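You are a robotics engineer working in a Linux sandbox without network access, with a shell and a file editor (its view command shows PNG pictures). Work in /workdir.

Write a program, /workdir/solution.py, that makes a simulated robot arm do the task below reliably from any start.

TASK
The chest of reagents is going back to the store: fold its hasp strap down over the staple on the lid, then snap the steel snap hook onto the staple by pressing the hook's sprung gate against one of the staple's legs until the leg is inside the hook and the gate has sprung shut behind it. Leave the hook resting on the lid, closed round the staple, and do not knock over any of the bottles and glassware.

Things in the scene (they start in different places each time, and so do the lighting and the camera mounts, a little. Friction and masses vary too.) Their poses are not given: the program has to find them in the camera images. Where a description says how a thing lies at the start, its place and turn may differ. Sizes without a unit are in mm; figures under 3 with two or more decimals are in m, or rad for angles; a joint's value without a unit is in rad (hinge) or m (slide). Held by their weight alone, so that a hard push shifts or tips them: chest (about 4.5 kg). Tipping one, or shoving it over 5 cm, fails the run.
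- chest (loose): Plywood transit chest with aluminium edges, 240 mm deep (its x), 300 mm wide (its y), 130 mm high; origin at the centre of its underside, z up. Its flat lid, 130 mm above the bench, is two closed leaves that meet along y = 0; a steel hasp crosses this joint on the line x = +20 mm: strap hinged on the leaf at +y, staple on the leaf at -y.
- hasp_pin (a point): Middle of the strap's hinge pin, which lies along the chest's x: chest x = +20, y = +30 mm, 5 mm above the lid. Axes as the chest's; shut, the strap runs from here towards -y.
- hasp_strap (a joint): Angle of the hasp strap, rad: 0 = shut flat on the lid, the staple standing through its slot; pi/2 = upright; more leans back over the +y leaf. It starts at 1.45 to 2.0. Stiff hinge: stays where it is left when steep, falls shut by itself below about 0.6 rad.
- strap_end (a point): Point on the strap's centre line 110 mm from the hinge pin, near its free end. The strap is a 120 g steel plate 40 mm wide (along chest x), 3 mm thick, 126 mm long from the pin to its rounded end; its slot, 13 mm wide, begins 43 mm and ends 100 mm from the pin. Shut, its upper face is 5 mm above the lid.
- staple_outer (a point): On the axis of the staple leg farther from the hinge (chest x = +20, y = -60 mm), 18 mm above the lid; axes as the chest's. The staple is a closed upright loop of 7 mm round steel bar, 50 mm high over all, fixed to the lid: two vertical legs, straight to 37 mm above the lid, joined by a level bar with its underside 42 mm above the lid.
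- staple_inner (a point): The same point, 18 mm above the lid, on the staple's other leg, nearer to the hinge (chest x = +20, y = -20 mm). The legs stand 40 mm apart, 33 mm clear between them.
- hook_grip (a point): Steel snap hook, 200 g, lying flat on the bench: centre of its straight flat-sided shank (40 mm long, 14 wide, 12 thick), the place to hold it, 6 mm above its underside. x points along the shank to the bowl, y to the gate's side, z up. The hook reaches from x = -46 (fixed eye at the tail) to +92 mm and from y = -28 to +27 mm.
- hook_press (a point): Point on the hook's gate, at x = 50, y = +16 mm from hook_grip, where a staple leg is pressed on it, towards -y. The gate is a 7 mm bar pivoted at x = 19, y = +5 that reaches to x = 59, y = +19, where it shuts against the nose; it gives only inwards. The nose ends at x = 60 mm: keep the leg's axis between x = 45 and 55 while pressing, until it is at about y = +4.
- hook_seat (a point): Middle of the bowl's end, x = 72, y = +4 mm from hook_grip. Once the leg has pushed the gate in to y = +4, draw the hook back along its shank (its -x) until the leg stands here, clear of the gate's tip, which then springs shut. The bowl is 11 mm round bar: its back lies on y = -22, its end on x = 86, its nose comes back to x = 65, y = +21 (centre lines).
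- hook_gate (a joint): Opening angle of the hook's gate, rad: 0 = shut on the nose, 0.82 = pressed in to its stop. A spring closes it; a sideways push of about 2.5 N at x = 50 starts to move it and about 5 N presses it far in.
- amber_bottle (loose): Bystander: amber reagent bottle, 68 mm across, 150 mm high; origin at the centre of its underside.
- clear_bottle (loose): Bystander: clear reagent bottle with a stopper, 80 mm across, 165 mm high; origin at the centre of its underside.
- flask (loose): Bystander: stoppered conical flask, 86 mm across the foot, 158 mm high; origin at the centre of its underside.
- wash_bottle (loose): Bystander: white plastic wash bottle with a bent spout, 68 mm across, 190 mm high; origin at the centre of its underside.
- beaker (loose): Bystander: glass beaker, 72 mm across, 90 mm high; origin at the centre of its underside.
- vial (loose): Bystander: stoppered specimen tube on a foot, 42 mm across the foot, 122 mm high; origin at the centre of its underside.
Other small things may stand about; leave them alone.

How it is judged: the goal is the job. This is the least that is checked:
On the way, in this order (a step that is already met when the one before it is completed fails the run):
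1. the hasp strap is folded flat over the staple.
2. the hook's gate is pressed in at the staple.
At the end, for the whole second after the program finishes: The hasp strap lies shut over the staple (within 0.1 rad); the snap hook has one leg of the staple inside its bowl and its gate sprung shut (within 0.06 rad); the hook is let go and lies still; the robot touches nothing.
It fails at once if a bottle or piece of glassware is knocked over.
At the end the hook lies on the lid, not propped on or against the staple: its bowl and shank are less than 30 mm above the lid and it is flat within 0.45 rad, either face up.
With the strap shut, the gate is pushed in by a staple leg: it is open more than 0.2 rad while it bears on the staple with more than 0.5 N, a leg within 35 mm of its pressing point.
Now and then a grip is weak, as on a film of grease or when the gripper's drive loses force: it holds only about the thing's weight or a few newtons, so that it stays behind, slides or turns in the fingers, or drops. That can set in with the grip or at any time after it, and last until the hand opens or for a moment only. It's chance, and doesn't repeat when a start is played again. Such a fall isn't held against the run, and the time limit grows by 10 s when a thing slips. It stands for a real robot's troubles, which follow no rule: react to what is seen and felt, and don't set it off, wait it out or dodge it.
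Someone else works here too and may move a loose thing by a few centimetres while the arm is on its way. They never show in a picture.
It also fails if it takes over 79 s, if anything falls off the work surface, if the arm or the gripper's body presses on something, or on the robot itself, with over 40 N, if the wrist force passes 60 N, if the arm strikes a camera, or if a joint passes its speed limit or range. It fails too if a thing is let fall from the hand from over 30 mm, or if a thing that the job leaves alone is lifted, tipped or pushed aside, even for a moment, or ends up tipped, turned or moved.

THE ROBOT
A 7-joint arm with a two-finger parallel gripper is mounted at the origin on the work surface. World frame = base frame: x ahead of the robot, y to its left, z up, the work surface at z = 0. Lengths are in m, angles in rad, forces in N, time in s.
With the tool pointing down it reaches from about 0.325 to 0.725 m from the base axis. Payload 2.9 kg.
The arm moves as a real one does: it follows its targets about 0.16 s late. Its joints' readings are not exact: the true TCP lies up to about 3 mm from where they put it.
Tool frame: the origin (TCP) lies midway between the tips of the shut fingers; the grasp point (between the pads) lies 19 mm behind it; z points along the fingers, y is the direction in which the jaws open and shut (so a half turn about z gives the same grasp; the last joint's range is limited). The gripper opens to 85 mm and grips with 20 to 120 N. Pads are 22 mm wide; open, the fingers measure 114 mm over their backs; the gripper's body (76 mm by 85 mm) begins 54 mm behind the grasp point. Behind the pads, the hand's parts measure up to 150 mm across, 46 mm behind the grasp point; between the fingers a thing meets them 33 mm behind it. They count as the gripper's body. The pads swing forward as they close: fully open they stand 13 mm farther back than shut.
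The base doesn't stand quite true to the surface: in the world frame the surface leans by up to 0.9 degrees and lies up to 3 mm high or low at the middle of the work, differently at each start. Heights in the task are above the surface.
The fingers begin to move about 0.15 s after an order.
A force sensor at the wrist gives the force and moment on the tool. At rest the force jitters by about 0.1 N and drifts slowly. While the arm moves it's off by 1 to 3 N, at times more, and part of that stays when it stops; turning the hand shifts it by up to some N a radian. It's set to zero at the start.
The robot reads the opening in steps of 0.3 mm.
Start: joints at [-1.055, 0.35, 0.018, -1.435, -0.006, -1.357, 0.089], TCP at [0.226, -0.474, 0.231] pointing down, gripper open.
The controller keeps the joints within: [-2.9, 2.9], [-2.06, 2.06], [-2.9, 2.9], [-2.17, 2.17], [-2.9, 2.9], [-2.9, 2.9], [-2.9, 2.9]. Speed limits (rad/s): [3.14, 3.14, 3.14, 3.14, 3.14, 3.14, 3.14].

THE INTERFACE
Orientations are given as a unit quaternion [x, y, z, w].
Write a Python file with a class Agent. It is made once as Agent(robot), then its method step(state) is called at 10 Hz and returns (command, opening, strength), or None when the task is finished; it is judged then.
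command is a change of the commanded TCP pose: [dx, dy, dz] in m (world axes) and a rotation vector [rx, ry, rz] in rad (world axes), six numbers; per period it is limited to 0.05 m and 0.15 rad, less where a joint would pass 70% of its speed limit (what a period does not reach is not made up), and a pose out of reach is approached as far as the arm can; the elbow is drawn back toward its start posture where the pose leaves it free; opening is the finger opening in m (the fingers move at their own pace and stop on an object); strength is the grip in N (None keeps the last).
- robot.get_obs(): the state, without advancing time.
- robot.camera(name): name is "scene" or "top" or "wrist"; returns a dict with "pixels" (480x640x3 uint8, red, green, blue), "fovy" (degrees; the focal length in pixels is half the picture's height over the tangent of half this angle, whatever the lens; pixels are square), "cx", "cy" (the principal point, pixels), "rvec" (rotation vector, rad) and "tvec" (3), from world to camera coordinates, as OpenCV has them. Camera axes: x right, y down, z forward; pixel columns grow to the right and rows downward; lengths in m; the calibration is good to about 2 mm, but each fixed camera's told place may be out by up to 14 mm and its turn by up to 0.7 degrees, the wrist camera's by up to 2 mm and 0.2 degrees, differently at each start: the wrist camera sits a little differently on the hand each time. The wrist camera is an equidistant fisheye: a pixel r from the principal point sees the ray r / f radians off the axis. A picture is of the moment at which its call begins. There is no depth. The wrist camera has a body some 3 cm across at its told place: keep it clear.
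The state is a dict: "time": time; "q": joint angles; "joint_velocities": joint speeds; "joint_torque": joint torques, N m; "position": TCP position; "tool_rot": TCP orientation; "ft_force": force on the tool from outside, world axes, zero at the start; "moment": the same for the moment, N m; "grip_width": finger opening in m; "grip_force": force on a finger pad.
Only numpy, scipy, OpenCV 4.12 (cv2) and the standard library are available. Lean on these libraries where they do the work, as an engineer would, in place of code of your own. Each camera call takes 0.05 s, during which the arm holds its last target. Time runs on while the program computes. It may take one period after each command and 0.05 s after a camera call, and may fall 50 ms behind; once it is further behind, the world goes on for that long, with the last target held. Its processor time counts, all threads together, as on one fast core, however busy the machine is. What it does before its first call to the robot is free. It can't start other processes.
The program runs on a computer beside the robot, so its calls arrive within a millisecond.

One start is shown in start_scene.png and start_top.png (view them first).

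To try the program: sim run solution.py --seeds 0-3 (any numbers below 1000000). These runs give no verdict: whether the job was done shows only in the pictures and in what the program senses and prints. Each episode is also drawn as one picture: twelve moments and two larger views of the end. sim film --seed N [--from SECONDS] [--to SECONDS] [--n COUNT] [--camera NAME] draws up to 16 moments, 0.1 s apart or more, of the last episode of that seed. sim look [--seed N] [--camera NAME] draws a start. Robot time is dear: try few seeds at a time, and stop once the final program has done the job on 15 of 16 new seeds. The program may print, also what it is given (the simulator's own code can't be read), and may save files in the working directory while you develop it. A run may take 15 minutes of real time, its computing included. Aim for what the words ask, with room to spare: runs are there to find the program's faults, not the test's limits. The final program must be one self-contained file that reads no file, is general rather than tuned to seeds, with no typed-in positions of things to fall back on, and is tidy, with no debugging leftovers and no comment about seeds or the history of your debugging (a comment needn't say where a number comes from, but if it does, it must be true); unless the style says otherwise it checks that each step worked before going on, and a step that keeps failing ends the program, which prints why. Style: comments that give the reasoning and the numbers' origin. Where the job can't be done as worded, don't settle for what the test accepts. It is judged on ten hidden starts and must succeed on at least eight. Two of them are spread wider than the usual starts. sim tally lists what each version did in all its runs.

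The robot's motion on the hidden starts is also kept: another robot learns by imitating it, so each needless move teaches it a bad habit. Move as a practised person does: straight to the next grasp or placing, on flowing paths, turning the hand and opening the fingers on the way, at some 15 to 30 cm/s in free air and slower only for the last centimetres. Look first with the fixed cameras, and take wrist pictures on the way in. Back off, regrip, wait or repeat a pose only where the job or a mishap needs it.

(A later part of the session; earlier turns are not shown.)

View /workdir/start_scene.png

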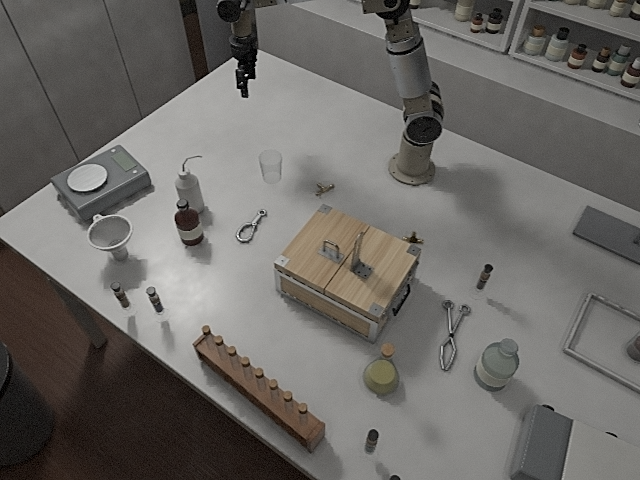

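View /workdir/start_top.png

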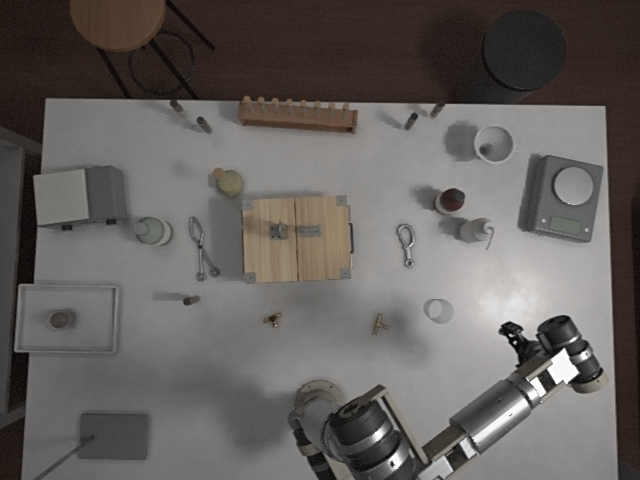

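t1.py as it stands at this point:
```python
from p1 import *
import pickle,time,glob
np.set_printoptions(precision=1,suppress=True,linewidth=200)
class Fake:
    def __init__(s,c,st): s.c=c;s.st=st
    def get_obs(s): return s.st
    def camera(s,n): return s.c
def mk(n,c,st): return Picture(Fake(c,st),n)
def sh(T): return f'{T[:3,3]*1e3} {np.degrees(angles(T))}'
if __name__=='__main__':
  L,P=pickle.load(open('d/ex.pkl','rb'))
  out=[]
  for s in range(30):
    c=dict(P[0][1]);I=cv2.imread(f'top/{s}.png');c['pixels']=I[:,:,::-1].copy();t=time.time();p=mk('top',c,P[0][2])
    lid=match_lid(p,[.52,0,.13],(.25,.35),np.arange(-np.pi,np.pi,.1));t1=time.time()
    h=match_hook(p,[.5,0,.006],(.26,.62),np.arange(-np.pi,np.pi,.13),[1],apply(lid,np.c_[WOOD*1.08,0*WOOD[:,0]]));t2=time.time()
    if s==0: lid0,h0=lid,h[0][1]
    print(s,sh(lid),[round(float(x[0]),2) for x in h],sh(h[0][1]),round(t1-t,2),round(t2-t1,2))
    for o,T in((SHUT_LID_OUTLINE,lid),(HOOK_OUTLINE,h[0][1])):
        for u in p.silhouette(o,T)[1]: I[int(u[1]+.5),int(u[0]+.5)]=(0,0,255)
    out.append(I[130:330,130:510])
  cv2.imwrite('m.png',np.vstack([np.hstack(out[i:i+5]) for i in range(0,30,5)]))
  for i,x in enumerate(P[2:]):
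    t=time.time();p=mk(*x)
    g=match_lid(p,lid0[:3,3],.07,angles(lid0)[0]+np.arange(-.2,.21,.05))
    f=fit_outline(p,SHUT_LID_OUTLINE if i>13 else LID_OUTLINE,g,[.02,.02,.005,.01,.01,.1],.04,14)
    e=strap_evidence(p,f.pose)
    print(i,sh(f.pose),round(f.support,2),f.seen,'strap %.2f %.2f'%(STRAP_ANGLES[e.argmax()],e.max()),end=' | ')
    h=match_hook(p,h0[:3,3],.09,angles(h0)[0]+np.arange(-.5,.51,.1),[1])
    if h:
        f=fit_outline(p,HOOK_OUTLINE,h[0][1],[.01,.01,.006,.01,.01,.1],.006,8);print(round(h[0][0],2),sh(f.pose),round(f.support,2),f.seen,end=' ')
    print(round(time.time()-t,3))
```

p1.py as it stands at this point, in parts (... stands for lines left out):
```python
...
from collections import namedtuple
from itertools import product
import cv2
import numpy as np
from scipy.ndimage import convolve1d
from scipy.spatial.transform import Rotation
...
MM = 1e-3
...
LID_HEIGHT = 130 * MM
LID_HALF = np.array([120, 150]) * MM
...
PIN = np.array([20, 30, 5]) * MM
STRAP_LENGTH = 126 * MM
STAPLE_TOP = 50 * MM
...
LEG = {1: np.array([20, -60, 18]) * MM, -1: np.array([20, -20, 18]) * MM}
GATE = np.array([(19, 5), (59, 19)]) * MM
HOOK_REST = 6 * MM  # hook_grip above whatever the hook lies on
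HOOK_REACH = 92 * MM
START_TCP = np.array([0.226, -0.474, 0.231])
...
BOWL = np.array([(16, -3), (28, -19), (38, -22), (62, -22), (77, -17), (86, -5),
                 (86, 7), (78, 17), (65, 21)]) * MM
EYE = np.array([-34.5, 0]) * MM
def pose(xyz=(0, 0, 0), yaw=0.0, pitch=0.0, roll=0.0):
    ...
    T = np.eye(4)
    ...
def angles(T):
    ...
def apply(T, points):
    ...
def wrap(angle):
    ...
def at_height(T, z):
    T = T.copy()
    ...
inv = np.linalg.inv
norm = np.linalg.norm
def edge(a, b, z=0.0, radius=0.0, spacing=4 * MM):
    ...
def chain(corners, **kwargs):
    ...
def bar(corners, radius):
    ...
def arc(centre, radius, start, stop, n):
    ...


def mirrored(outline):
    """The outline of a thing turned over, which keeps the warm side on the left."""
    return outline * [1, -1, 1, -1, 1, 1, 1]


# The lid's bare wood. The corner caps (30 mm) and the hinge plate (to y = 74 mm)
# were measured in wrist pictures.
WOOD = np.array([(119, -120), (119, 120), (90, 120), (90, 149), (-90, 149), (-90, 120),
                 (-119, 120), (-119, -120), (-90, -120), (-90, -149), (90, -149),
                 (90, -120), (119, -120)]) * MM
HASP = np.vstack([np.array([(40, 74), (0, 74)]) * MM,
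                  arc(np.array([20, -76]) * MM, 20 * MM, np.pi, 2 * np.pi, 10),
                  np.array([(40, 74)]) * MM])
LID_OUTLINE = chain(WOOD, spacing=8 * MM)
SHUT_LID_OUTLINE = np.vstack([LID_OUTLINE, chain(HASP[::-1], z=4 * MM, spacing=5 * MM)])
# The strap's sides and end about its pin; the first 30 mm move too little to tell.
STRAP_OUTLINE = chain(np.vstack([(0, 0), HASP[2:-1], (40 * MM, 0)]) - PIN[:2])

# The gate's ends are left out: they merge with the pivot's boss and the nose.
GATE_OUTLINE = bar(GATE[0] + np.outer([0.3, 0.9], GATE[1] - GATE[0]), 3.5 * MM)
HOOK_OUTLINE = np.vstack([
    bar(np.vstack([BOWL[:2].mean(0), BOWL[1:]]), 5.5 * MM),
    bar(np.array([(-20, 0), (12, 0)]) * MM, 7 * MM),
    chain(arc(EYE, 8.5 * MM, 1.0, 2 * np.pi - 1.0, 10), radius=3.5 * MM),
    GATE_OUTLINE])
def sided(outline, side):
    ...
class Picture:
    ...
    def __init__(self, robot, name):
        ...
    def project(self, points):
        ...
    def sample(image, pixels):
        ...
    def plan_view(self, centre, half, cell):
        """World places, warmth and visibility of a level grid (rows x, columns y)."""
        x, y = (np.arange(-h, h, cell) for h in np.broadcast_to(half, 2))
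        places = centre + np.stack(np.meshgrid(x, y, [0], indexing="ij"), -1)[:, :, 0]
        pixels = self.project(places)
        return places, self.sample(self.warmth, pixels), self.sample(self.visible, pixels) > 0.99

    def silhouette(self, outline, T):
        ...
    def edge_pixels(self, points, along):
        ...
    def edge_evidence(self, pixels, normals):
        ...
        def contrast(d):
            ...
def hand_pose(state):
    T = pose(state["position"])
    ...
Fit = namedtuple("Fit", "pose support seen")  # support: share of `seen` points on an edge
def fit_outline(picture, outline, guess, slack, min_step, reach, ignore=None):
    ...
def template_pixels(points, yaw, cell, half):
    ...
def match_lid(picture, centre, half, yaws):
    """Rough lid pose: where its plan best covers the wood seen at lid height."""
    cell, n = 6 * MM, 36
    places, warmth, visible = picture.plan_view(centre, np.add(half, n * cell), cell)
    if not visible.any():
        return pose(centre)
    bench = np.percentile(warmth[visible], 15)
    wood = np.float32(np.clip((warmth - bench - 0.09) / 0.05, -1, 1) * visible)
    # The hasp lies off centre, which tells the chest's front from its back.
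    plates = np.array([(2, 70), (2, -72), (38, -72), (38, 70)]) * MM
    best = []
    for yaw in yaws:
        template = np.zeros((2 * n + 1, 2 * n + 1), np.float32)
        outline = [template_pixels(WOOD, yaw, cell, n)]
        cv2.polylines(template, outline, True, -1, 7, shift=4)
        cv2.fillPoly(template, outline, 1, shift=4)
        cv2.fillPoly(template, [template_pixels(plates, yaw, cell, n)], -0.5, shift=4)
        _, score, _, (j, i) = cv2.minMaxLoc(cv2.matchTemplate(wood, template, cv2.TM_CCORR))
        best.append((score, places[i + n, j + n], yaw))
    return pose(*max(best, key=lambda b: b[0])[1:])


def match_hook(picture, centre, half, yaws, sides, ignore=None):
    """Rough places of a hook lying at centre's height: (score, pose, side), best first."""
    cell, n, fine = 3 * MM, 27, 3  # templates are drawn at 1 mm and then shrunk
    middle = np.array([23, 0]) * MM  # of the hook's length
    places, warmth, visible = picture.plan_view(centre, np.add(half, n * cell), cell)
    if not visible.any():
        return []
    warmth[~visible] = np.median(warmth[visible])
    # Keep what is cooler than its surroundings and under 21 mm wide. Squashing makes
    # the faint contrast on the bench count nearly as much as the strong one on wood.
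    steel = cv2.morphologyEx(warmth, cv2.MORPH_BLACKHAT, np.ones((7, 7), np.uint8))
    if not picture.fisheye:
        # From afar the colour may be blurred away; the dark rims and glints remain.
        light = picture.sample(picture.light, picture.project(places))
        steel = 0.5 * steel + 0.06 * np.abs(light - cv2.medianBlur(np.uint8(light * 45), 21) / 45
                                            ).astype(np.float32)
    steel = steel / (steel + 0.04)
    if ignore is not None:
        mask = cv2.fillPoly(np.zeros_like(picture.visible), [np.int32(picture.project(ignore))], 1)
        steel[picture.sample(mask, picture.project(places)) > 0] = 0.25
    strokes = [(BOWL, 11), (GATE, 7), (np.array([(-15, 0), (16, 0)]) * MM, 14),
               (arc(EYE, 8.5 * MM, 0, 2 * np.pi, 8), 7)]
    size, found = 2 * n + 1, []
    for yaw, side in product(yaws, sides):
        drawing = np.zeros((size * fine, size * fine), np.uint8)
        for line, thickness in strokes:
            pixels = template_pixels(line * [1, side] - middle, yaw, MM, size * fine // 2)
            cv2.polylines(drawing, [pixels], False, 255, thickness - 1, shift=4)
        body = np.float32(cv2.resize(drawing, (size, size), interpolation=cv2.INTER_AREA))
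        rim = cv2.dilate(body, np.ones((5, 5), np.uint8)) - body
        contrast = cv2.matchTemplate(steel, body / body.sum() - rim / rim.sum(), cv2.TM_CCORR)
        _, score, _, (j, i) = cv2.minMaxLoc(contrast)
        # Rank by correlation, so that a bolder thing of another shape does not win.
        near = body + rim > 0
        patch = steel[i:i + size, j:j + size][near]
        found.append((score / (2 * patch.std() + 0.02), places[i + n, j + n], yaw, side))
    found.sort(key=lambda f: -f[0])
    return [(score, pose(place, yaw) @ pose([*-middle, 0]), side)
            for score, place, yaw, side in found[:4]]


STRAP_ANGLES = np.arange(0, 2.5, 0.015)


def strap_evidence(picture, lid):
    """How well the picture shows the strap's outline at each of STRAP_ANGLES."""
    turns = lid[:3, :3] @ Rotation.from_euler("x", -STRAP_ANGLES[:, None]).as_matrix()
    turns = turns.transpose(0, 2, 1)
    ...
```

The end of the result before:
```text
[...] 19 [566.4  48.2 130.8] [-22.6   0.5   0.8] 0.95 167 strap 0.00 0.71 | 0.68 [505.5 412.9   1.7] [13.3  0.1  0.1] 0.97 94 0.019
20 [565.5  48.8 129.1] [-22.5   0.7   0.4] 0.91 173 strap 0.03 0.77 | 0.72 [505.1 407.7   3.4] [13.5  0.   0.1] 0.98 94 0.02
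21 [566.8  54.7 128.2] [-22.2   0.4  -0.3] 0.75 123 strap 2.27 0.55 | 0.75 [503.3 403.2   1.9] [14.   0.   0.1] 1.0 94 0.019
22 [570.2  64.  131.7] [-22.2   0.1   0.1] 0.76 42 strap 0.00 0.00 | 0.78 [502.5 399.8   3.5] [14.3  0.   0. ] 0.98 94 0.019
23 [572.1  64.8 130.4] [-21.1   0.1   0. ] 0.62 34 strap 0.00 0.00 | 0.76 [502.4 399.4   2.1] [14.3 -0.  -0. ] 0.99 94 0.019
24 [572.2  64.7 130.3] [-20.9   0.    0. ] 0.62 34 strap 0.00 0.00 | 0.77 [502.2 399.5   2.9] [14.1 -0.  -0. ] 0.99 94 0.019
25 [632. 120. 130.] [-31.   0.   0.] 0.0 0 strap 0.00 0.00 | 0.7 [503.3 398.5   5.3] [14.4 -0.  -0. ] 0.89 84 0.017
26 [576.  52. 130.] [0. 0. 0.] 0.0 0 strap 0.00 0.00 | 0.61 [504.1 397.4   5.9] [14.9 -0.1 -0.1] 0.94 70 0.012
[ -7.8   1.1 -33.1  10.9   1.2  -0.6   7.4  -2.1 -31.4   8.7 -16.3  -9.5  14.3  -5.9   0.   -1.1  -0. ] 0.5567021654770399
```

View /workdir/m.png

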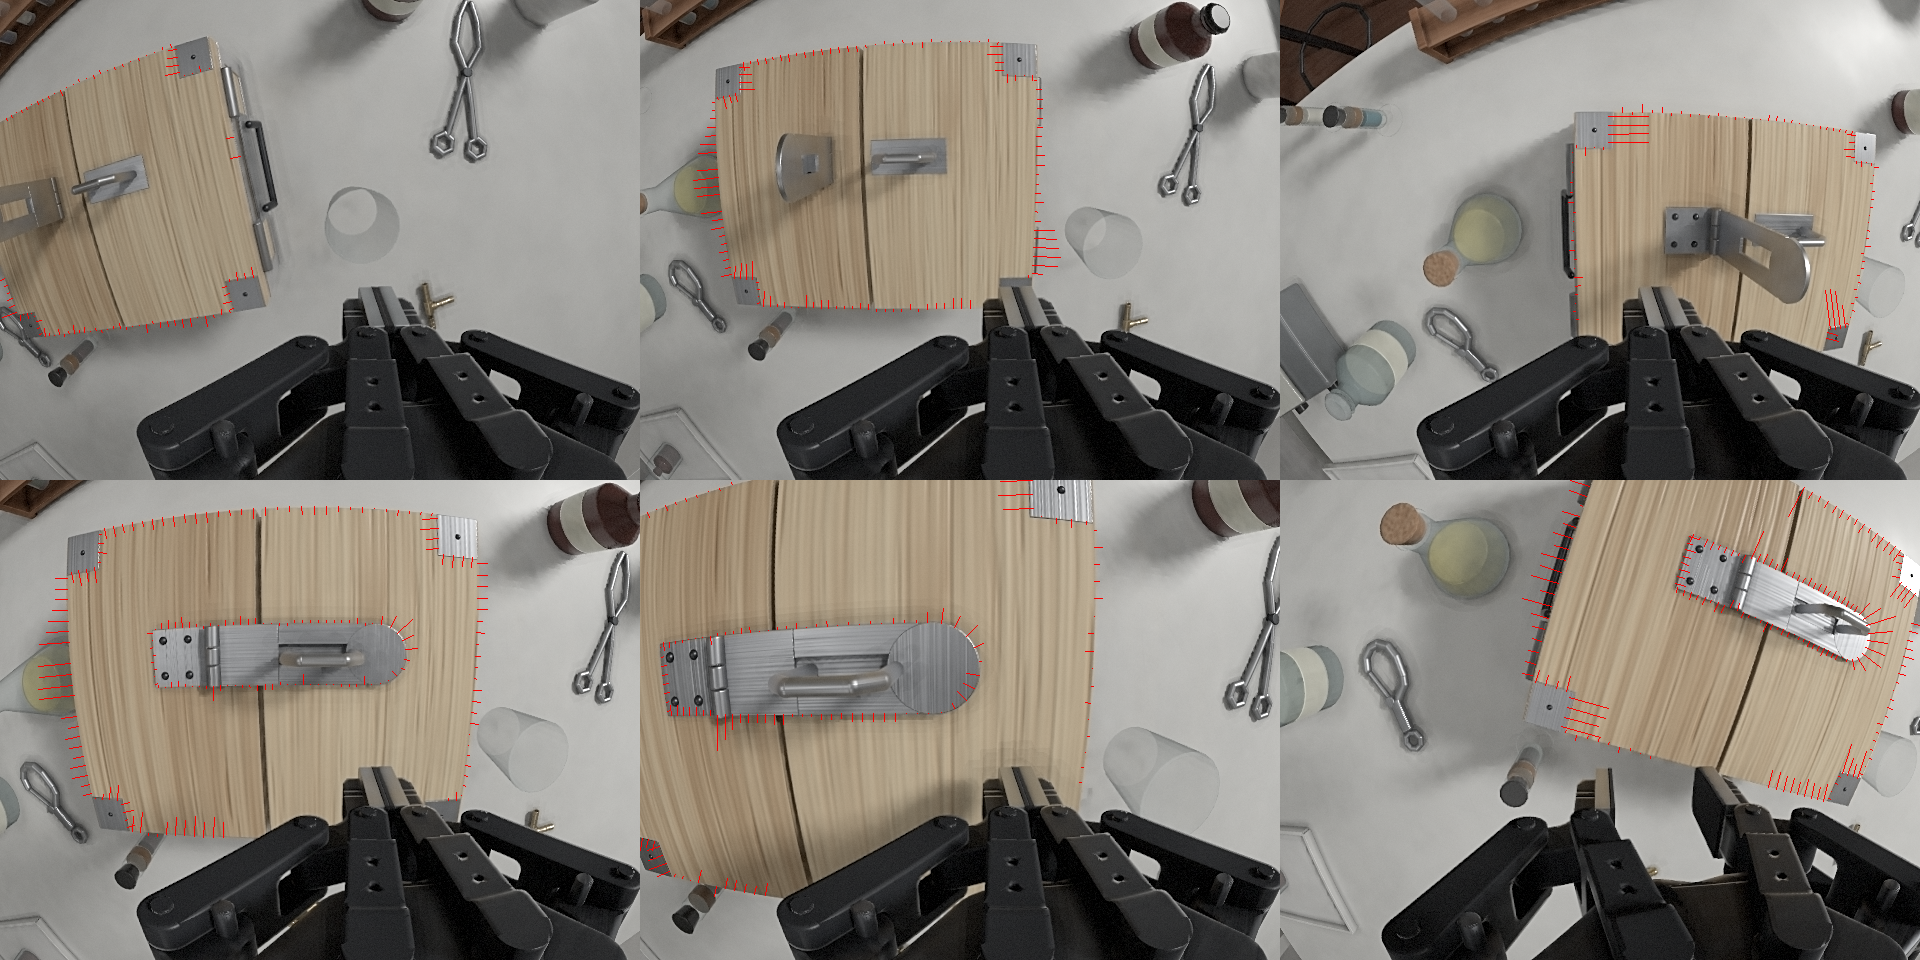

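```bash
cd /workdir; python3 - <<'E'
s=open('ba.py').read()
s=s[:s.index('def res')]+'''
O=SHUT_LID_OUTLINE;k=len(LID_OUTLINE);nn=np.cross([0,0,1],O[:,3:6]);A=abs(O);lidm=np.arange(len(O))<k
G=[lidm&(A[:,3]<.1)&(A[:,0]>.11),lidm&(A[:,4]<.1)&(A[:,1]>.14),lidm&(A[:,3]<.1)&(A[:,0]<.11),lidm&(A[:,4]<.1)&(A[:,1]<.14),~lidm&(O[:,1]>.0725),~lidm&(O[:,1]<-.08),~lidm&(A[:,3]<.01)]
for lens in (0,1):
  def res(v):
    R_=[];T=g@pose(v[:3]/1e3,*v[3:6]/1e3);C=pose(v[6:9]/1e3,*v[9:12]/1e3);X=O[:,:3].copy()
    for m,d in zip(G,v[16:]): X[m]+=nn[m]*d/1e3
    X[G[2]|G[3],2]+=v[23]/1e3
    for p,ix,u,n in obs:
        q=apply(C@p.from_world@T,X[ix]);r=np.hypot(q[:,0],q[:,1]);t=np.arctan2(r,q[:,2])
        w=c0+lens*v[14:16]+q[:,:2]*(f0*(1+lens*v[12]/1e3)*t*(1+lens*v[13]/1e3*t*t)/r)[:,None];R_.append(((w-u)*n).sum(1))
    return np.r_[np.concatenate(R_),v*.01,np.tile(v[6:9]*.3,50)]
  r=least_squares(res,np.zeros(24),loss='soft_l1',f_scale=.5);x=r.x;print(x[:6],x[6:12],x[12:16],x[16:],np.median(abs(r.fun)))
'''
open('ba.py','w').write(s)
E
python3 ba.py; for s in $(seq 30 69); do f=$(sim look --seed $s --camera top | cut -d' ' -f2); cp $f top/$s.png; done
cat > v.py <<'E'
from t1 import *
L,P=pickle.load(open('d/ex.pkl','rb'));o=[]
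for s in (12,13,16,19):
    c=dict(P[0][1]);I=cv2.imread(f'top/{s}.png');c['pixels']=I[:,:,::-1].copy();p=mk('top',c,P[0][2])
    w=p.warmth[180:300,150:470];l=np.exp(p.light[180:300,150:470])
    o.append(cv2.resize(np.clip(np.hstack([128+(w-np.median(w))*2500,l]),0,255).astype('u1'),None,fx=3,fy=3))
cv2.imwrite('m.png',np.vstack(o))
E
python3 v.py
```

View /workdir/m.png

```text
[-0.5 -1.3 -0.1  8.3  6.2  2.7] [  2.7  -2.9  -0.4   6.7 -12.3  -5.9] [ 0. -0. -0.  0.] [ 1.  -0.7  1.6  1.6 -1.1  0.9  0.   1.3] 0.3887427530603037
[-0.7 -1.4 -1.6  8.3  5.9  1. ] [  2.6  -3.1  -0.4   5.7 -24.   -6.5] [3.2 1.4 4.3 0. ] [ 1.  -0.8  1.6  1.6 -1.   1.   0.1  1.3] 0.3565328857654174
```

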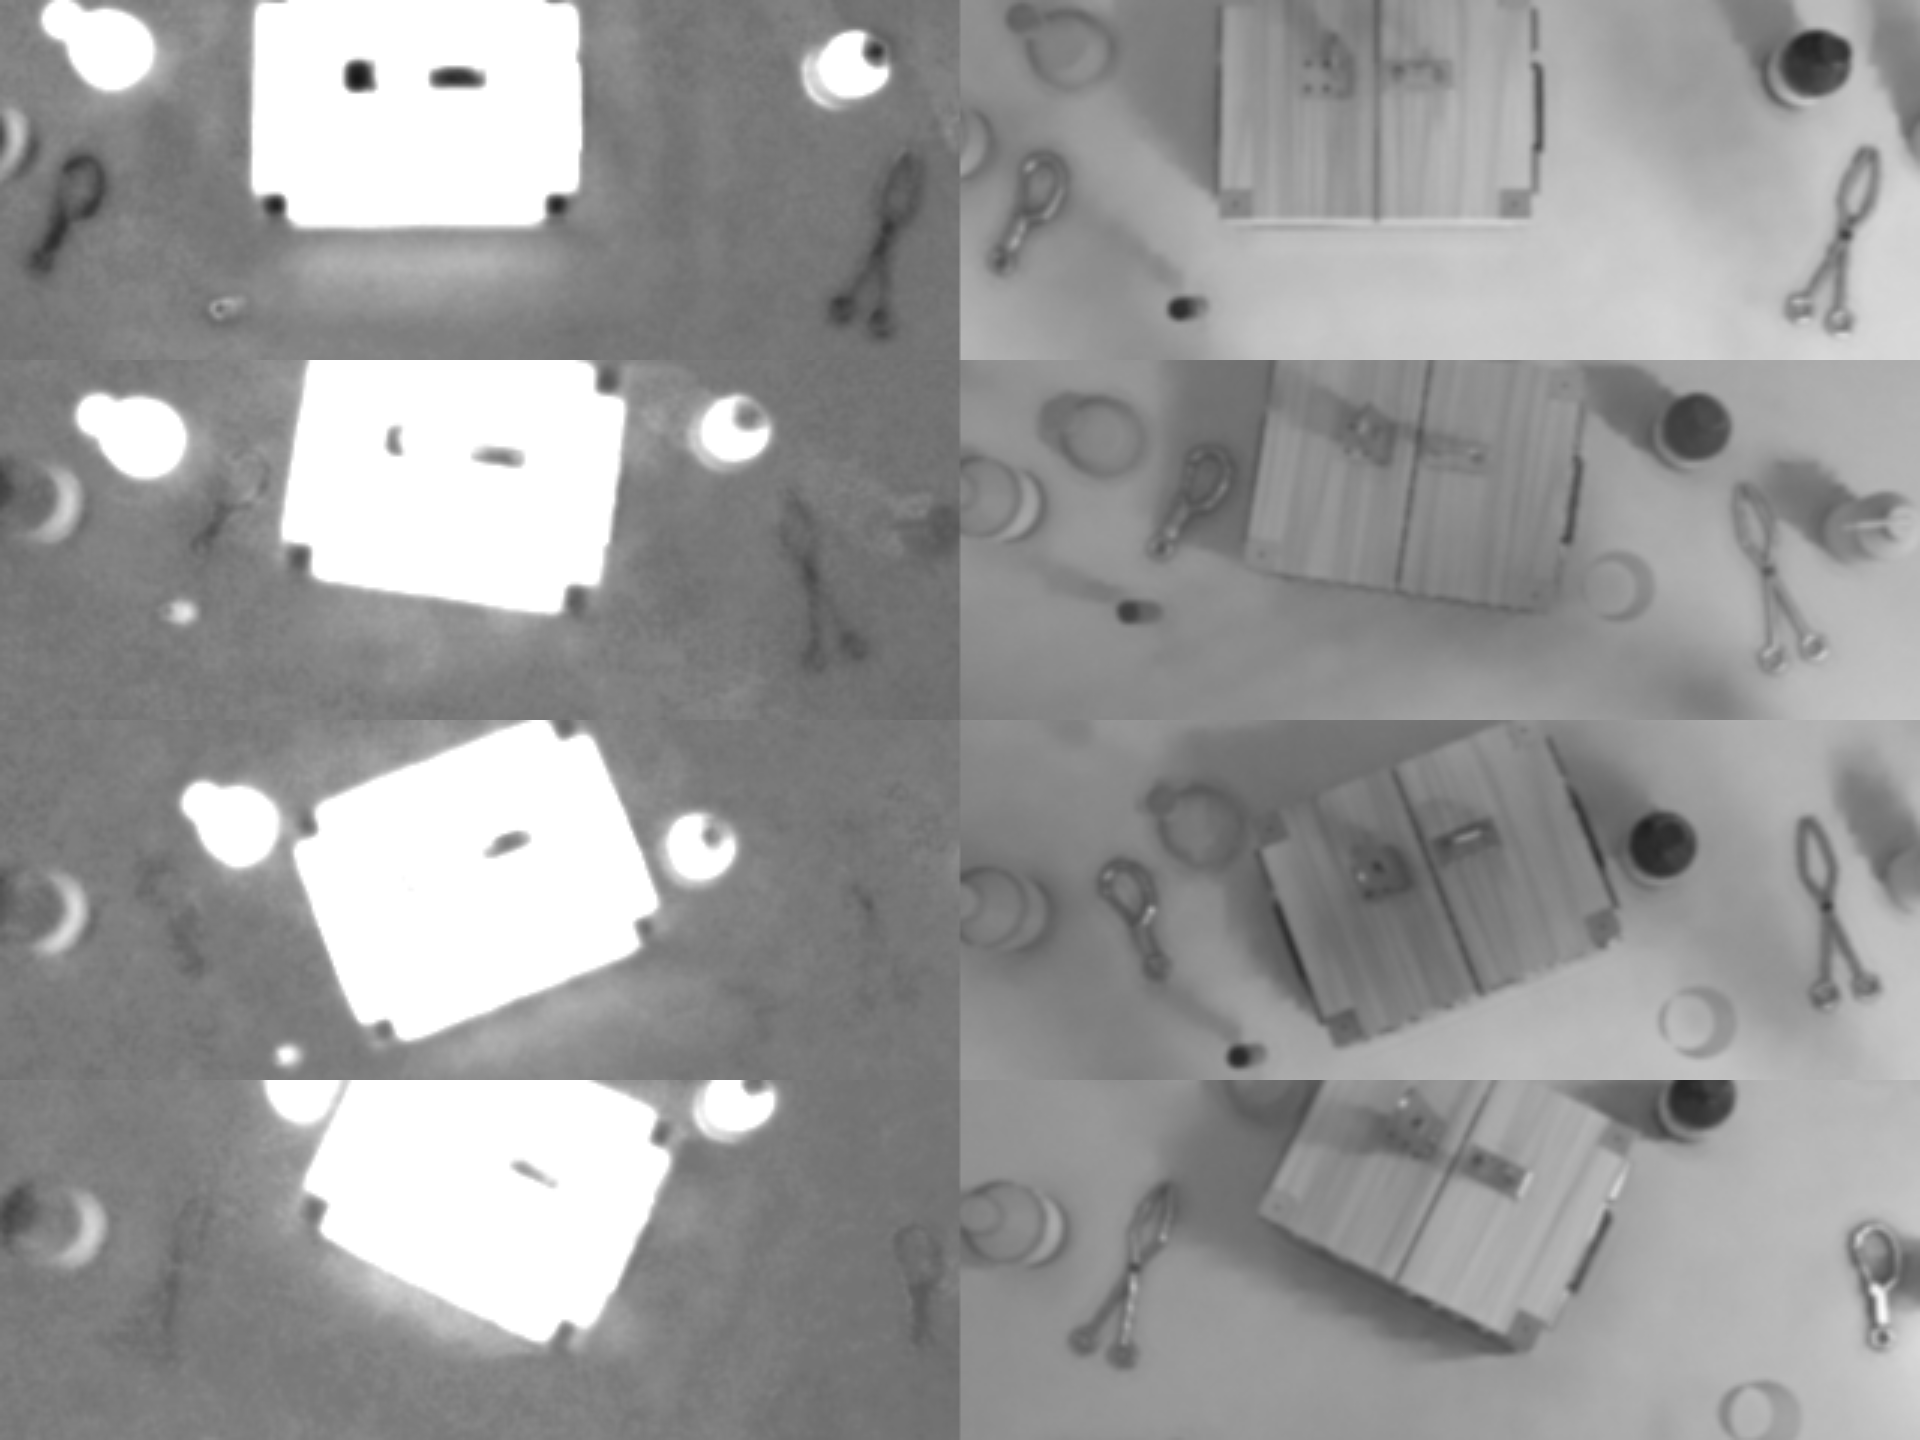

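```bash
cd /workdir; python3 - <<'E'
s=open('p1.py').read()
a=s.index('def match_hook');b=s.index('STRAP_ANGLES =')
s=s[:a]+'''def edge_directions(*images):
    """Summed squared gradients as (cos, sin) of twice their angle: sign does not count."""
    g = sum((cv2.Scharr(i, -1, 1, 0) + 1j * cv2.Scharr(i, -1, 0, 1)) ** 2 for i in images) / 1024
    return np.float32(np.dstack([g.real, g.imag]))


HOOK_CELL, HOOK_CELLS = 2.5 * MM, 34  # the templates' grain and half size
HOOK_MIDDLE = np.array([23, 0]) * MM  # of its length
HOOK_YAWS = np.linspace(-np.pi, np.pi, 60, endpoint=False)


def hook_template(yaw, side):
    """Edge directions expected on the hook's bars, and the area they are judged over.

    Rims, glints and shadows all run along a bar, whatever the light.
    """
    size = 2 * HOOK_CELLS + 1
    template = np.zeros((size, size, 2), np.float32)
    for line in (BOWL, GATE, np.array([(-18, 0), (14, 0)]) * MM,
                 arc(EYE, 9 * MM, 0, 2 * np.pi, 10)):
        pixels = template_pixels(line * [1, side] - HOOK_MIDDLE, yaw, HOOK_CELL, HOOK_CELLS)
        for a, b in zip(pixels, pixels[1:]):
            twice = 2 * np.arctan2(b[1] - a[1], b[0] - a[0])
            stroke = cv2.line(np.zeros((size, size), np.uint8), a, b, 255, 4, cv2.LINE_AA, 4)
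            template -= stroke[..., None] / 255 * [np.cos(twice), np.sin(twice)]
    strength = norm(template, axis=2)
    template /= np.maximum(strength, 1)[..., None]
    return template / norm(template), cv2.dilate(np.uint8(strength > 0.3), np.ones((7, 7))) > 0


# Made on import, before the clock runs.
HOOK_TEMPLATES = {(yaw, side): hook_template(yaw, side) for yaw in HOOK_YAWS for side in (1, -1)}


def match_hook(picture, centre, half, yaws, sides, ignore=None):
    """Rough places of a hook lying at centre's height: (correlation, pose, side), best first."""
    n = HOOK_CELLS
    places, pixels = picture.plan_view(centre, np.add(half, n * HOOK_CELL), HOOK_CELL)
    usable = picture.visible.copy()
    if ignore is not None:
        cv2.fillPoly(usable, [np.int32(picture.project(ignore))], 0)
    usable = cv2.erode(np.float32(picture.sample(usable, pixels) > 0.99), np.ones((3, 3)))
    field = edge_directions(picture.sample(picture.light, pixels),
                            3 * picture.sample(picture.warmth, pixels)) * usable[..., None]
    field = cv2.GaussianBlur(field, (0, 0), 0.7)
    field /= norm(field, axis=2, keepdims=True) + 0.025 ** 2  # all clear edges count alike
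    found = []
    for yaw, side in product(yaws, sides):
        template, area = HOOK_TEMPLATES[yaw, side]
        _, score, _, (j, i) = cv2.minMaxLoc(cv2.matchTemplate(field, template, cv2.TM_CCORR))
        # Edges that the hook does not explain, such as those of tongs, lower the score.
        score /= norm(field[i:i + 2 * n + 1, j:j + 2 * n + 1][area]) + 2
        found.append((score, places[i + n, j + n], yaw, side))
    found.sort(key=lambda f: -f[0])
    return [(score, pose(place, yaw) @ pose([*-HOOK_MIDDLE, 0]), side)
            for score, place, yaw, side in found]


'''+s[b:]
s=s.replace('''"""World places, warmth and visibility of a level grid''','''"""World places and pixels of a level grid''')
s=s.replace('''        pixels = self.project(places)
        return places, self.sample(self.warmth, pixels), self.sample(self.visible, pixels) > 0.99
''','''        return places, self.project(places)
''')
s=s.replace('''    places, warmth, visible = picture.plan_view(centre, np.add(half, n * cell), cell)
''','''    places, pixels = picture.plan_view(centre, np.add(half, n * cell), cell)
    warmth = picture.sample(picture.warmth, pixels)
    visible = picture.sample(picture.visible, pixels) > 0.99
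''')
a=s.index("# The lid's bare wood");b=s.index("HASP =")
s=s[:a]+'''# The lid's bare wood between its corner caps, and the shut hasp with its hinge plate
# (to y = 74 mm). Caps and plate were measured in wrist pictures.
WOOD = np.array([(118, -118.5), (118, 118.5), (88.5, 118.5), (88.5, 150), (-88.5, 150),
                 (-88.5, 118.5)]) * MM
WOOD = np.vstack([WOOD, -WOOD, WOOD[:1]])
'''+s[b:]
s=s.replace("# The strap's sides and end about its pin; the first 30 mm move too little to tell.\nSTRAP_OUTLINE = chain(np.vstack([(0, 0), HASP[2:-1], (40 * MM, 0)]) - PIN[:2])","# The strap's sides and end about its pin; the first 30 mm move too little to tell.\nSTRAP_OUTLINE = chain(np.vstack([(0, 0), HASP[2:-1], (40 * MM, 0)]) - PIN[:2], spacing=7 * MM)")
open('p1.py','w').write(s)
E
cat > t2.py <<'E'
from t1 import *
L,P=pickle.load(open('d/ex.pkl','rb'));out=[]
for s in range(70):
    c=dict(P[0][1]);I=cv2.imread(f'top/{s}.png');c['pixels']=I[:,:,::-1].copy();t=time.time();p=mk('top',c,P[0][2])
    lid=match_lid(p,[.52,0,.13],(.25,.35),np.arange(-np.pi,np.pi,.1))
    h=match_hook(p,[.5,0,.006],(.26,.62),HOOK_YAWS,[1],apply(lid,np.c_[WOOD*1.08,0*WOOD[:,0]]))
    o=[x[0] for x in h if norm(x[1][:3,3]-h[0][1][:3,3])>.07]
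    print(s,'%.0f %.2f %.2f %.2fs'%(np.degrees(angles(lid)[0]),h[0][0],o[0],time.time()-t),end=' | ')
    U=p.silhouette(HOOK_OUTLINE,h[0][1])[1]
    for u in U[::2]: I[int(u[1]+.5),int(u[0]+.5)]=(0,0,255)
    x,y=np.int32(U.mean(0));out.append(cv2.putText(cv2.resize(I[y-48:y+48,x-48:x+48],None,fx=2,fy=2),str(s),(0,15),0,.5,(255,0,0)))
cv2.imwrite('m.png',np.vstack([np.hstack(out[i:i+10]) for i in range(0,70,10)]))
E
OMP_NUM_THREADS=1 python3 t2.py
```

View /workdir/m.png

```text
0 -20 0.41 0.41 0.72s | 1 -8 0.51 0.40 0.70s | 2 -14 0.52 0.40 0.69s | 3 -14 0.46 0.40 0.72s | 4 -25 0.45 0.40 0.72s | 5 21 0.54 0.40 0.71s | 6 15 0.55 0.43 0.70s | 7 -37 0.47 0.42 0.68s | 8 -8 0.55 0.44 0.69s | 9 -8 0.51 0.39 0.70s | 10 -8 0.51 0.41 0.71s | 11 3 0.56 0.38 0.69s | 12 -2 0.48 0.44 0.71s | 13 -8 0.42 0.40 0.74s | 14 15 0.60 0.41 0.75s | 15 -37 0.54 0.41 0.75s | 16 21 0.48 0.42 0.70s | 17 3 0.56 0.43 0.74s | 18 -2 0.58 0.38 0.75s | 19 -25 0.49 0.40 0.78s | 20 9 0.50 0.43 0.78s | 21 -25 0.54 0.43 0.77s | 22 -8 0.51 0.51 0.78s | 23 -25 0.45 0.44 0.71s | 24 21 0.55 0.44 0.72s | 25 -14 0.52 0.42 0.73s | 26 26 0.59 0.38 0.74s | 27 -14 0.43 0.43 0.70s | 28 -25 0.44 0.43 0.76s | 29 -20 0.43 0.42 0.70s | 30 21 0.53 0.43 0.71s | 31 3 0.47 0.38 0.74s | 32 3 0.59 0.44 0.72s | 33 3 0.46 0.41 0.72s | 34 15 0.46 0.40 0.70s | 35 -2 0.54 0.40 0.75s | 36 -8 0.56 0.44 0.73s | 37 9 0.50 0.44 0.78s | 38 21 0.55 0.44 0.73s | 39 15 0.57 0.42 0.71s | 40 -25 0.58 0.41 0.75s | 41 -14 0.52 0.44 0.69s | 42 3 0.48 0.41 0.69s | 43 38 0.45 0.42 0.72s | 44 15 0.53 0.42 0.78s | 45 -2 0.55 0.48 0.77s | 46 3 0.51 0.42 0.75s | 47 -14 0.50 0.42 0.75s | 48 -2 0.49 0.40 0.74s | 49 15 0.51 0.41 0.75s | 50 32 0.43 0.41 0.70s | 51 -2 0.56 0.41 0.69s | 52 -14 0.49 0.42 0.72s | 53 21 0.56 0.44 0.73s | 54 -8 0.54 0.45 0.75s | 55 -14 0.46 0.42 0.80s | 56 15 0.49 0.41 0.72s | 57 -8 0.52 0.41 0.79s | 58 -25 0.52 0.41 0.75s | 59 -20 0.53 0.43 0.77s | 60 26 0.48 0.42 0.74s | 61 9 0.47 0.38 0.80s | 62 15 0.59 0.40 0.80s | 63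 3 0.50 0.40 0.83s | 64 -8 0.51 0.38 0.76s | 65 -2 0.51 0.42 0.81s | 66 3 0.54 0.42 0.79s | 67 15 0.45 0.41 0.80s | 68 15 0.53 0.40 0.79s | 69 26 0.49 0.42 0.75s |
```

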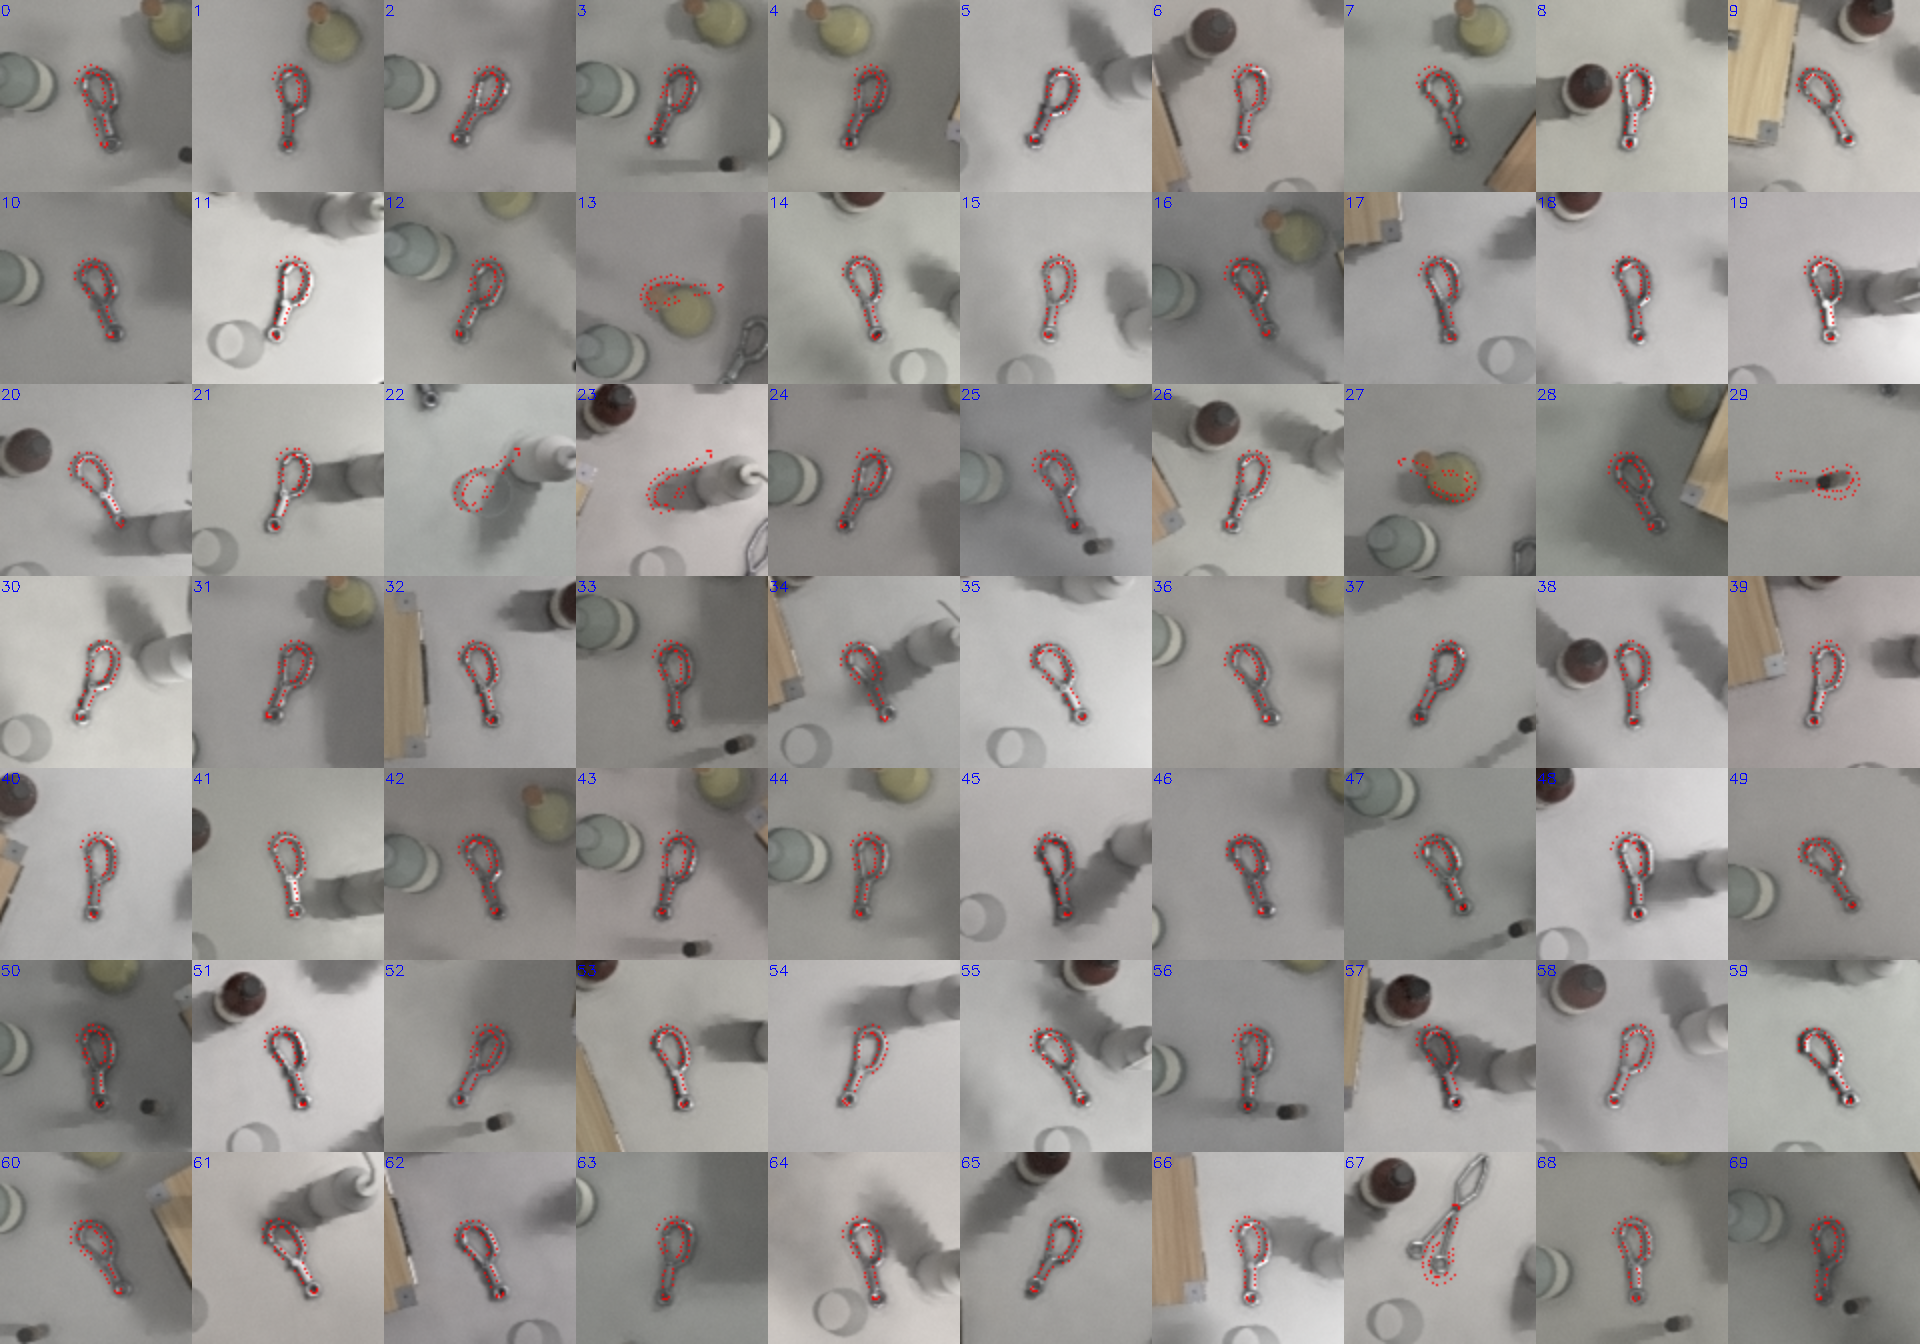

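```bash
cd /workdir; cat > t3.py <<'E'
from t1 import *
import os
L,P=pickle.load(open('d/ex.pkl','rb'));D=[];cell=.003;n=30;mid=HOOK_MIDDLE
for s in range(70):
    c=dict(P[0][1]);I=cv2.imread(f'top/{s}.png');c['pixels']=I[:,:,::-1].copy();p=mk('top',c,P[0][2])
    lid=match_lid(p,[.52,0,.13],(.25,.35),np.arange(-.8,.8,.1));ig=apply(lid,np.c_[WOOD*1.08,0*WOOD[:,0]])
    pl,px=p.plan_view(np.array([.5,0,.006]),np.add((.26,.62),n*cell),cell)
    h=match_hook(p,[.5,.35 if s in(13,23,27,29,67) else 0,.006],(.14,.2 if s in(13,23,27,29,67) else .55),HOOK_YAWS[24:37],[1],ig)
    m=cv2.fillConvexPoly(np.ones((480,640),'f4'),cv2.convexHull(np.int32(p.project(ig))),0)
    D.append((p.sample(p.light,px),p.sample(p.warmth,px),p.sample(np.log(I[...,1].astype('f4')+8),px),p.sample(m,px)>.99,apply(h[0][1],[*mid,0])))
def tm(yaw,ex,r):
    size=2*n+1;d=np.zeros((size*3,size*3),'u1')
    for line,t in [(BOWL,11),(GATE,7),(np.array([(-15,0),(16,0)])*MM,14),(arc(EYE,8.5*MM,0,2*np.pi,8),7)]:
        cv2.polylines(d,[template_pixels(line-mid,yaw,MM,size*3//2)],False,255,t-1+ex,shift=4)
    b=np.float32(cv2.resize(d,(size,size),interpolation=cv2.INTER_AREA));a=cv2.dilate(b,E(r))>0
    t=(b-b[a].mean())*a;return t/norm(t),a
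E=lambda k:cv2.getStructuringElement(cv2.MORPH_ELLIPSE,(k,k))
M=lambda i,o,k:cv2.morphologyEx(i,o,E(k))
BH,TH,OP,CL=cv2.MORPH_BLACKHAT,cv2.MORPH_TOPHAT,cv2.MORPH_OPEN,cv2.MORPH_CLOSE
sq=lambda x,k:x/(x+k)
F={'bh':lambda l,w,r:sq(M(l,BH,9),.2),
'bhopen':lambda l,w,r:sq(M(M(r,OP,5),BH,11),.3),
'bhraw5cl':lambda l,w,r:M(sq(M(r,BH,7),.2),CL,3),
'bhraw9cl5':lambda l,w,r:M(sq(M(r,BH,9),.2),CL,5),
'clop5':lambda l,w,r:sq(M(r,CL,5)-M(r,OP,5),.3),
'cl7op5':lambda l,w,r:sq(M(r,CL,7)-M(r,OP,5),.3),
'cl9op5':lambda l,w,r:sq(M(r,CL,9)-M(r,OP,5),.3),
'cl7op5b':lambda l,w,r:sq(M(l,CL,7)-M(l,OP,5),.2),
'cl7op5w':lambda l,w,r:sq(M(r,CL,7)-M(r,OP,5)+5*M(w,BH,9),.4),
}
for ex,r in((2,9),(2,15)):
  T=[tm(y,ex,r) for y in HOOK_YAWS]
  for k,f in F.items():
    R=[]
    for l,w,raw,m,gt in D:
        x=f(l,w,raw)*m;g=b=0
        for t,a in T:
            _,sc,_,(j,i)=cv2.minMaxLoc(cv2.matchTemplate(x,t,cv2.TM_CCORR));q=x[i:i+2*n+1,j:j+2*n+1][a];sc/=norm(q-q.mean())+.3
            if norm(pl[i+n,j+n]-gt)<.015: g=max(g,sc)
            elif norm(pl[i+n,j+n]-gt)>.06: b=max(b,sc)
        R.append((g,b))
    R=np.array(R);d=R[:,0]-R[:,1];print(ex,r,k,'true %.2f min %.2f false max %.2f margin'%(R[:,0].mean(),R[:,0].min(),R[:,1].max()),np.sort(d)[:4]*100,np.argsort(d)[:4])
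E
OMP_NUM_THREADS=1 python3 t3.py
```

```text
2 9 bh true 0.65 min 0.00 false max 0.60 margin [-56.6 -53.4 -48.8 -19.4] [13 27 29 12]
2 9 bhopen true 0.72 min 0.00 false max 0.60 margin [-55.   -4.7  -1.3  -0.7] [50 52 13 28]
2 9 bhraw5cl true 0.68 min 0.39 false max 0.57 margin [-15.   -9.3  -8.7  -6.3] [13 12 50 28]
2 9 bhraw9cl5 true 0.72 min 0.60 false max 0.57 margin [ 5.6  6.5 10.5 10.7] [13 50 57 31]
2 9 clop5 true 0.68 min 0.54 false max 0.55 margin [4.5 5.5 7.4 8. ] [56 68 44 28]
2 9 cl7op5 true 0.71 min 0.57 false max 0.57 margin [4.9 7.1 7.5 8.4] [56 68 44 29]
2 9 cl9op5 true 0.72 min 0.60 false max 0.56 margin [6.4 7.  8.5 8.8] [50 13 57 28]
2 9 cl7op5b true 0.69 min 0.52 false max 0.57 margin [2.  3.1 3.4 3.9] [29 52 50 68]
2 9 cl7op5w true 0.73 min 0.62 false max 0.58 margin [ 8.9  9.4  9.8 11.1] [44 56 47 50]
2 15 bh true 0.70 min 0.00 false max 0.63 margin [-52.7 -13.8 -12.1 -11.1] [29 12 50 13]
2 15 bhopen true 0.76 min 0.60 false max 0.64 margin [-1.6  0.9  1.4  1.5] [52 50 13 28]
2 15 bhraw5cl true 0.72 min 0.50 false max 0.61 margin [-7.2 -4.9 -4.2 -2.4] [13 50 12 28]
2 15 bhraw9cl5 true 0.75 min 0.66 false max 0.62 margin [ 7.5  7.6 10.1 10.5] [50 13 57 31]
2 15 clop5 true 0.72 min 0.49 false max 0.60 margin [-4.9  8.4  8.6  8.9] [56 28 44 68]
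2 15 cl7op5 true 0.75 min 0.63 false max 0.61 margin [6.3 6.9 7.7 8.8] [56 29 68 44]
2 15 cl9op5 true 0.75 min 0.67 false max 0.61 margin [7.9 8.2 8.6 8.6] [50 28 57 13]
2 15 cl7op5b true 0.73 min 0.59 false max 0.61 margin [4.  5.3 6.  7.4] [29 68 52 50]
2 15 cl7op5w true 0.77 min 0.68 false max 0.62 margin [10.  10.3 10.4 11.9] [44 47 56 50]
```

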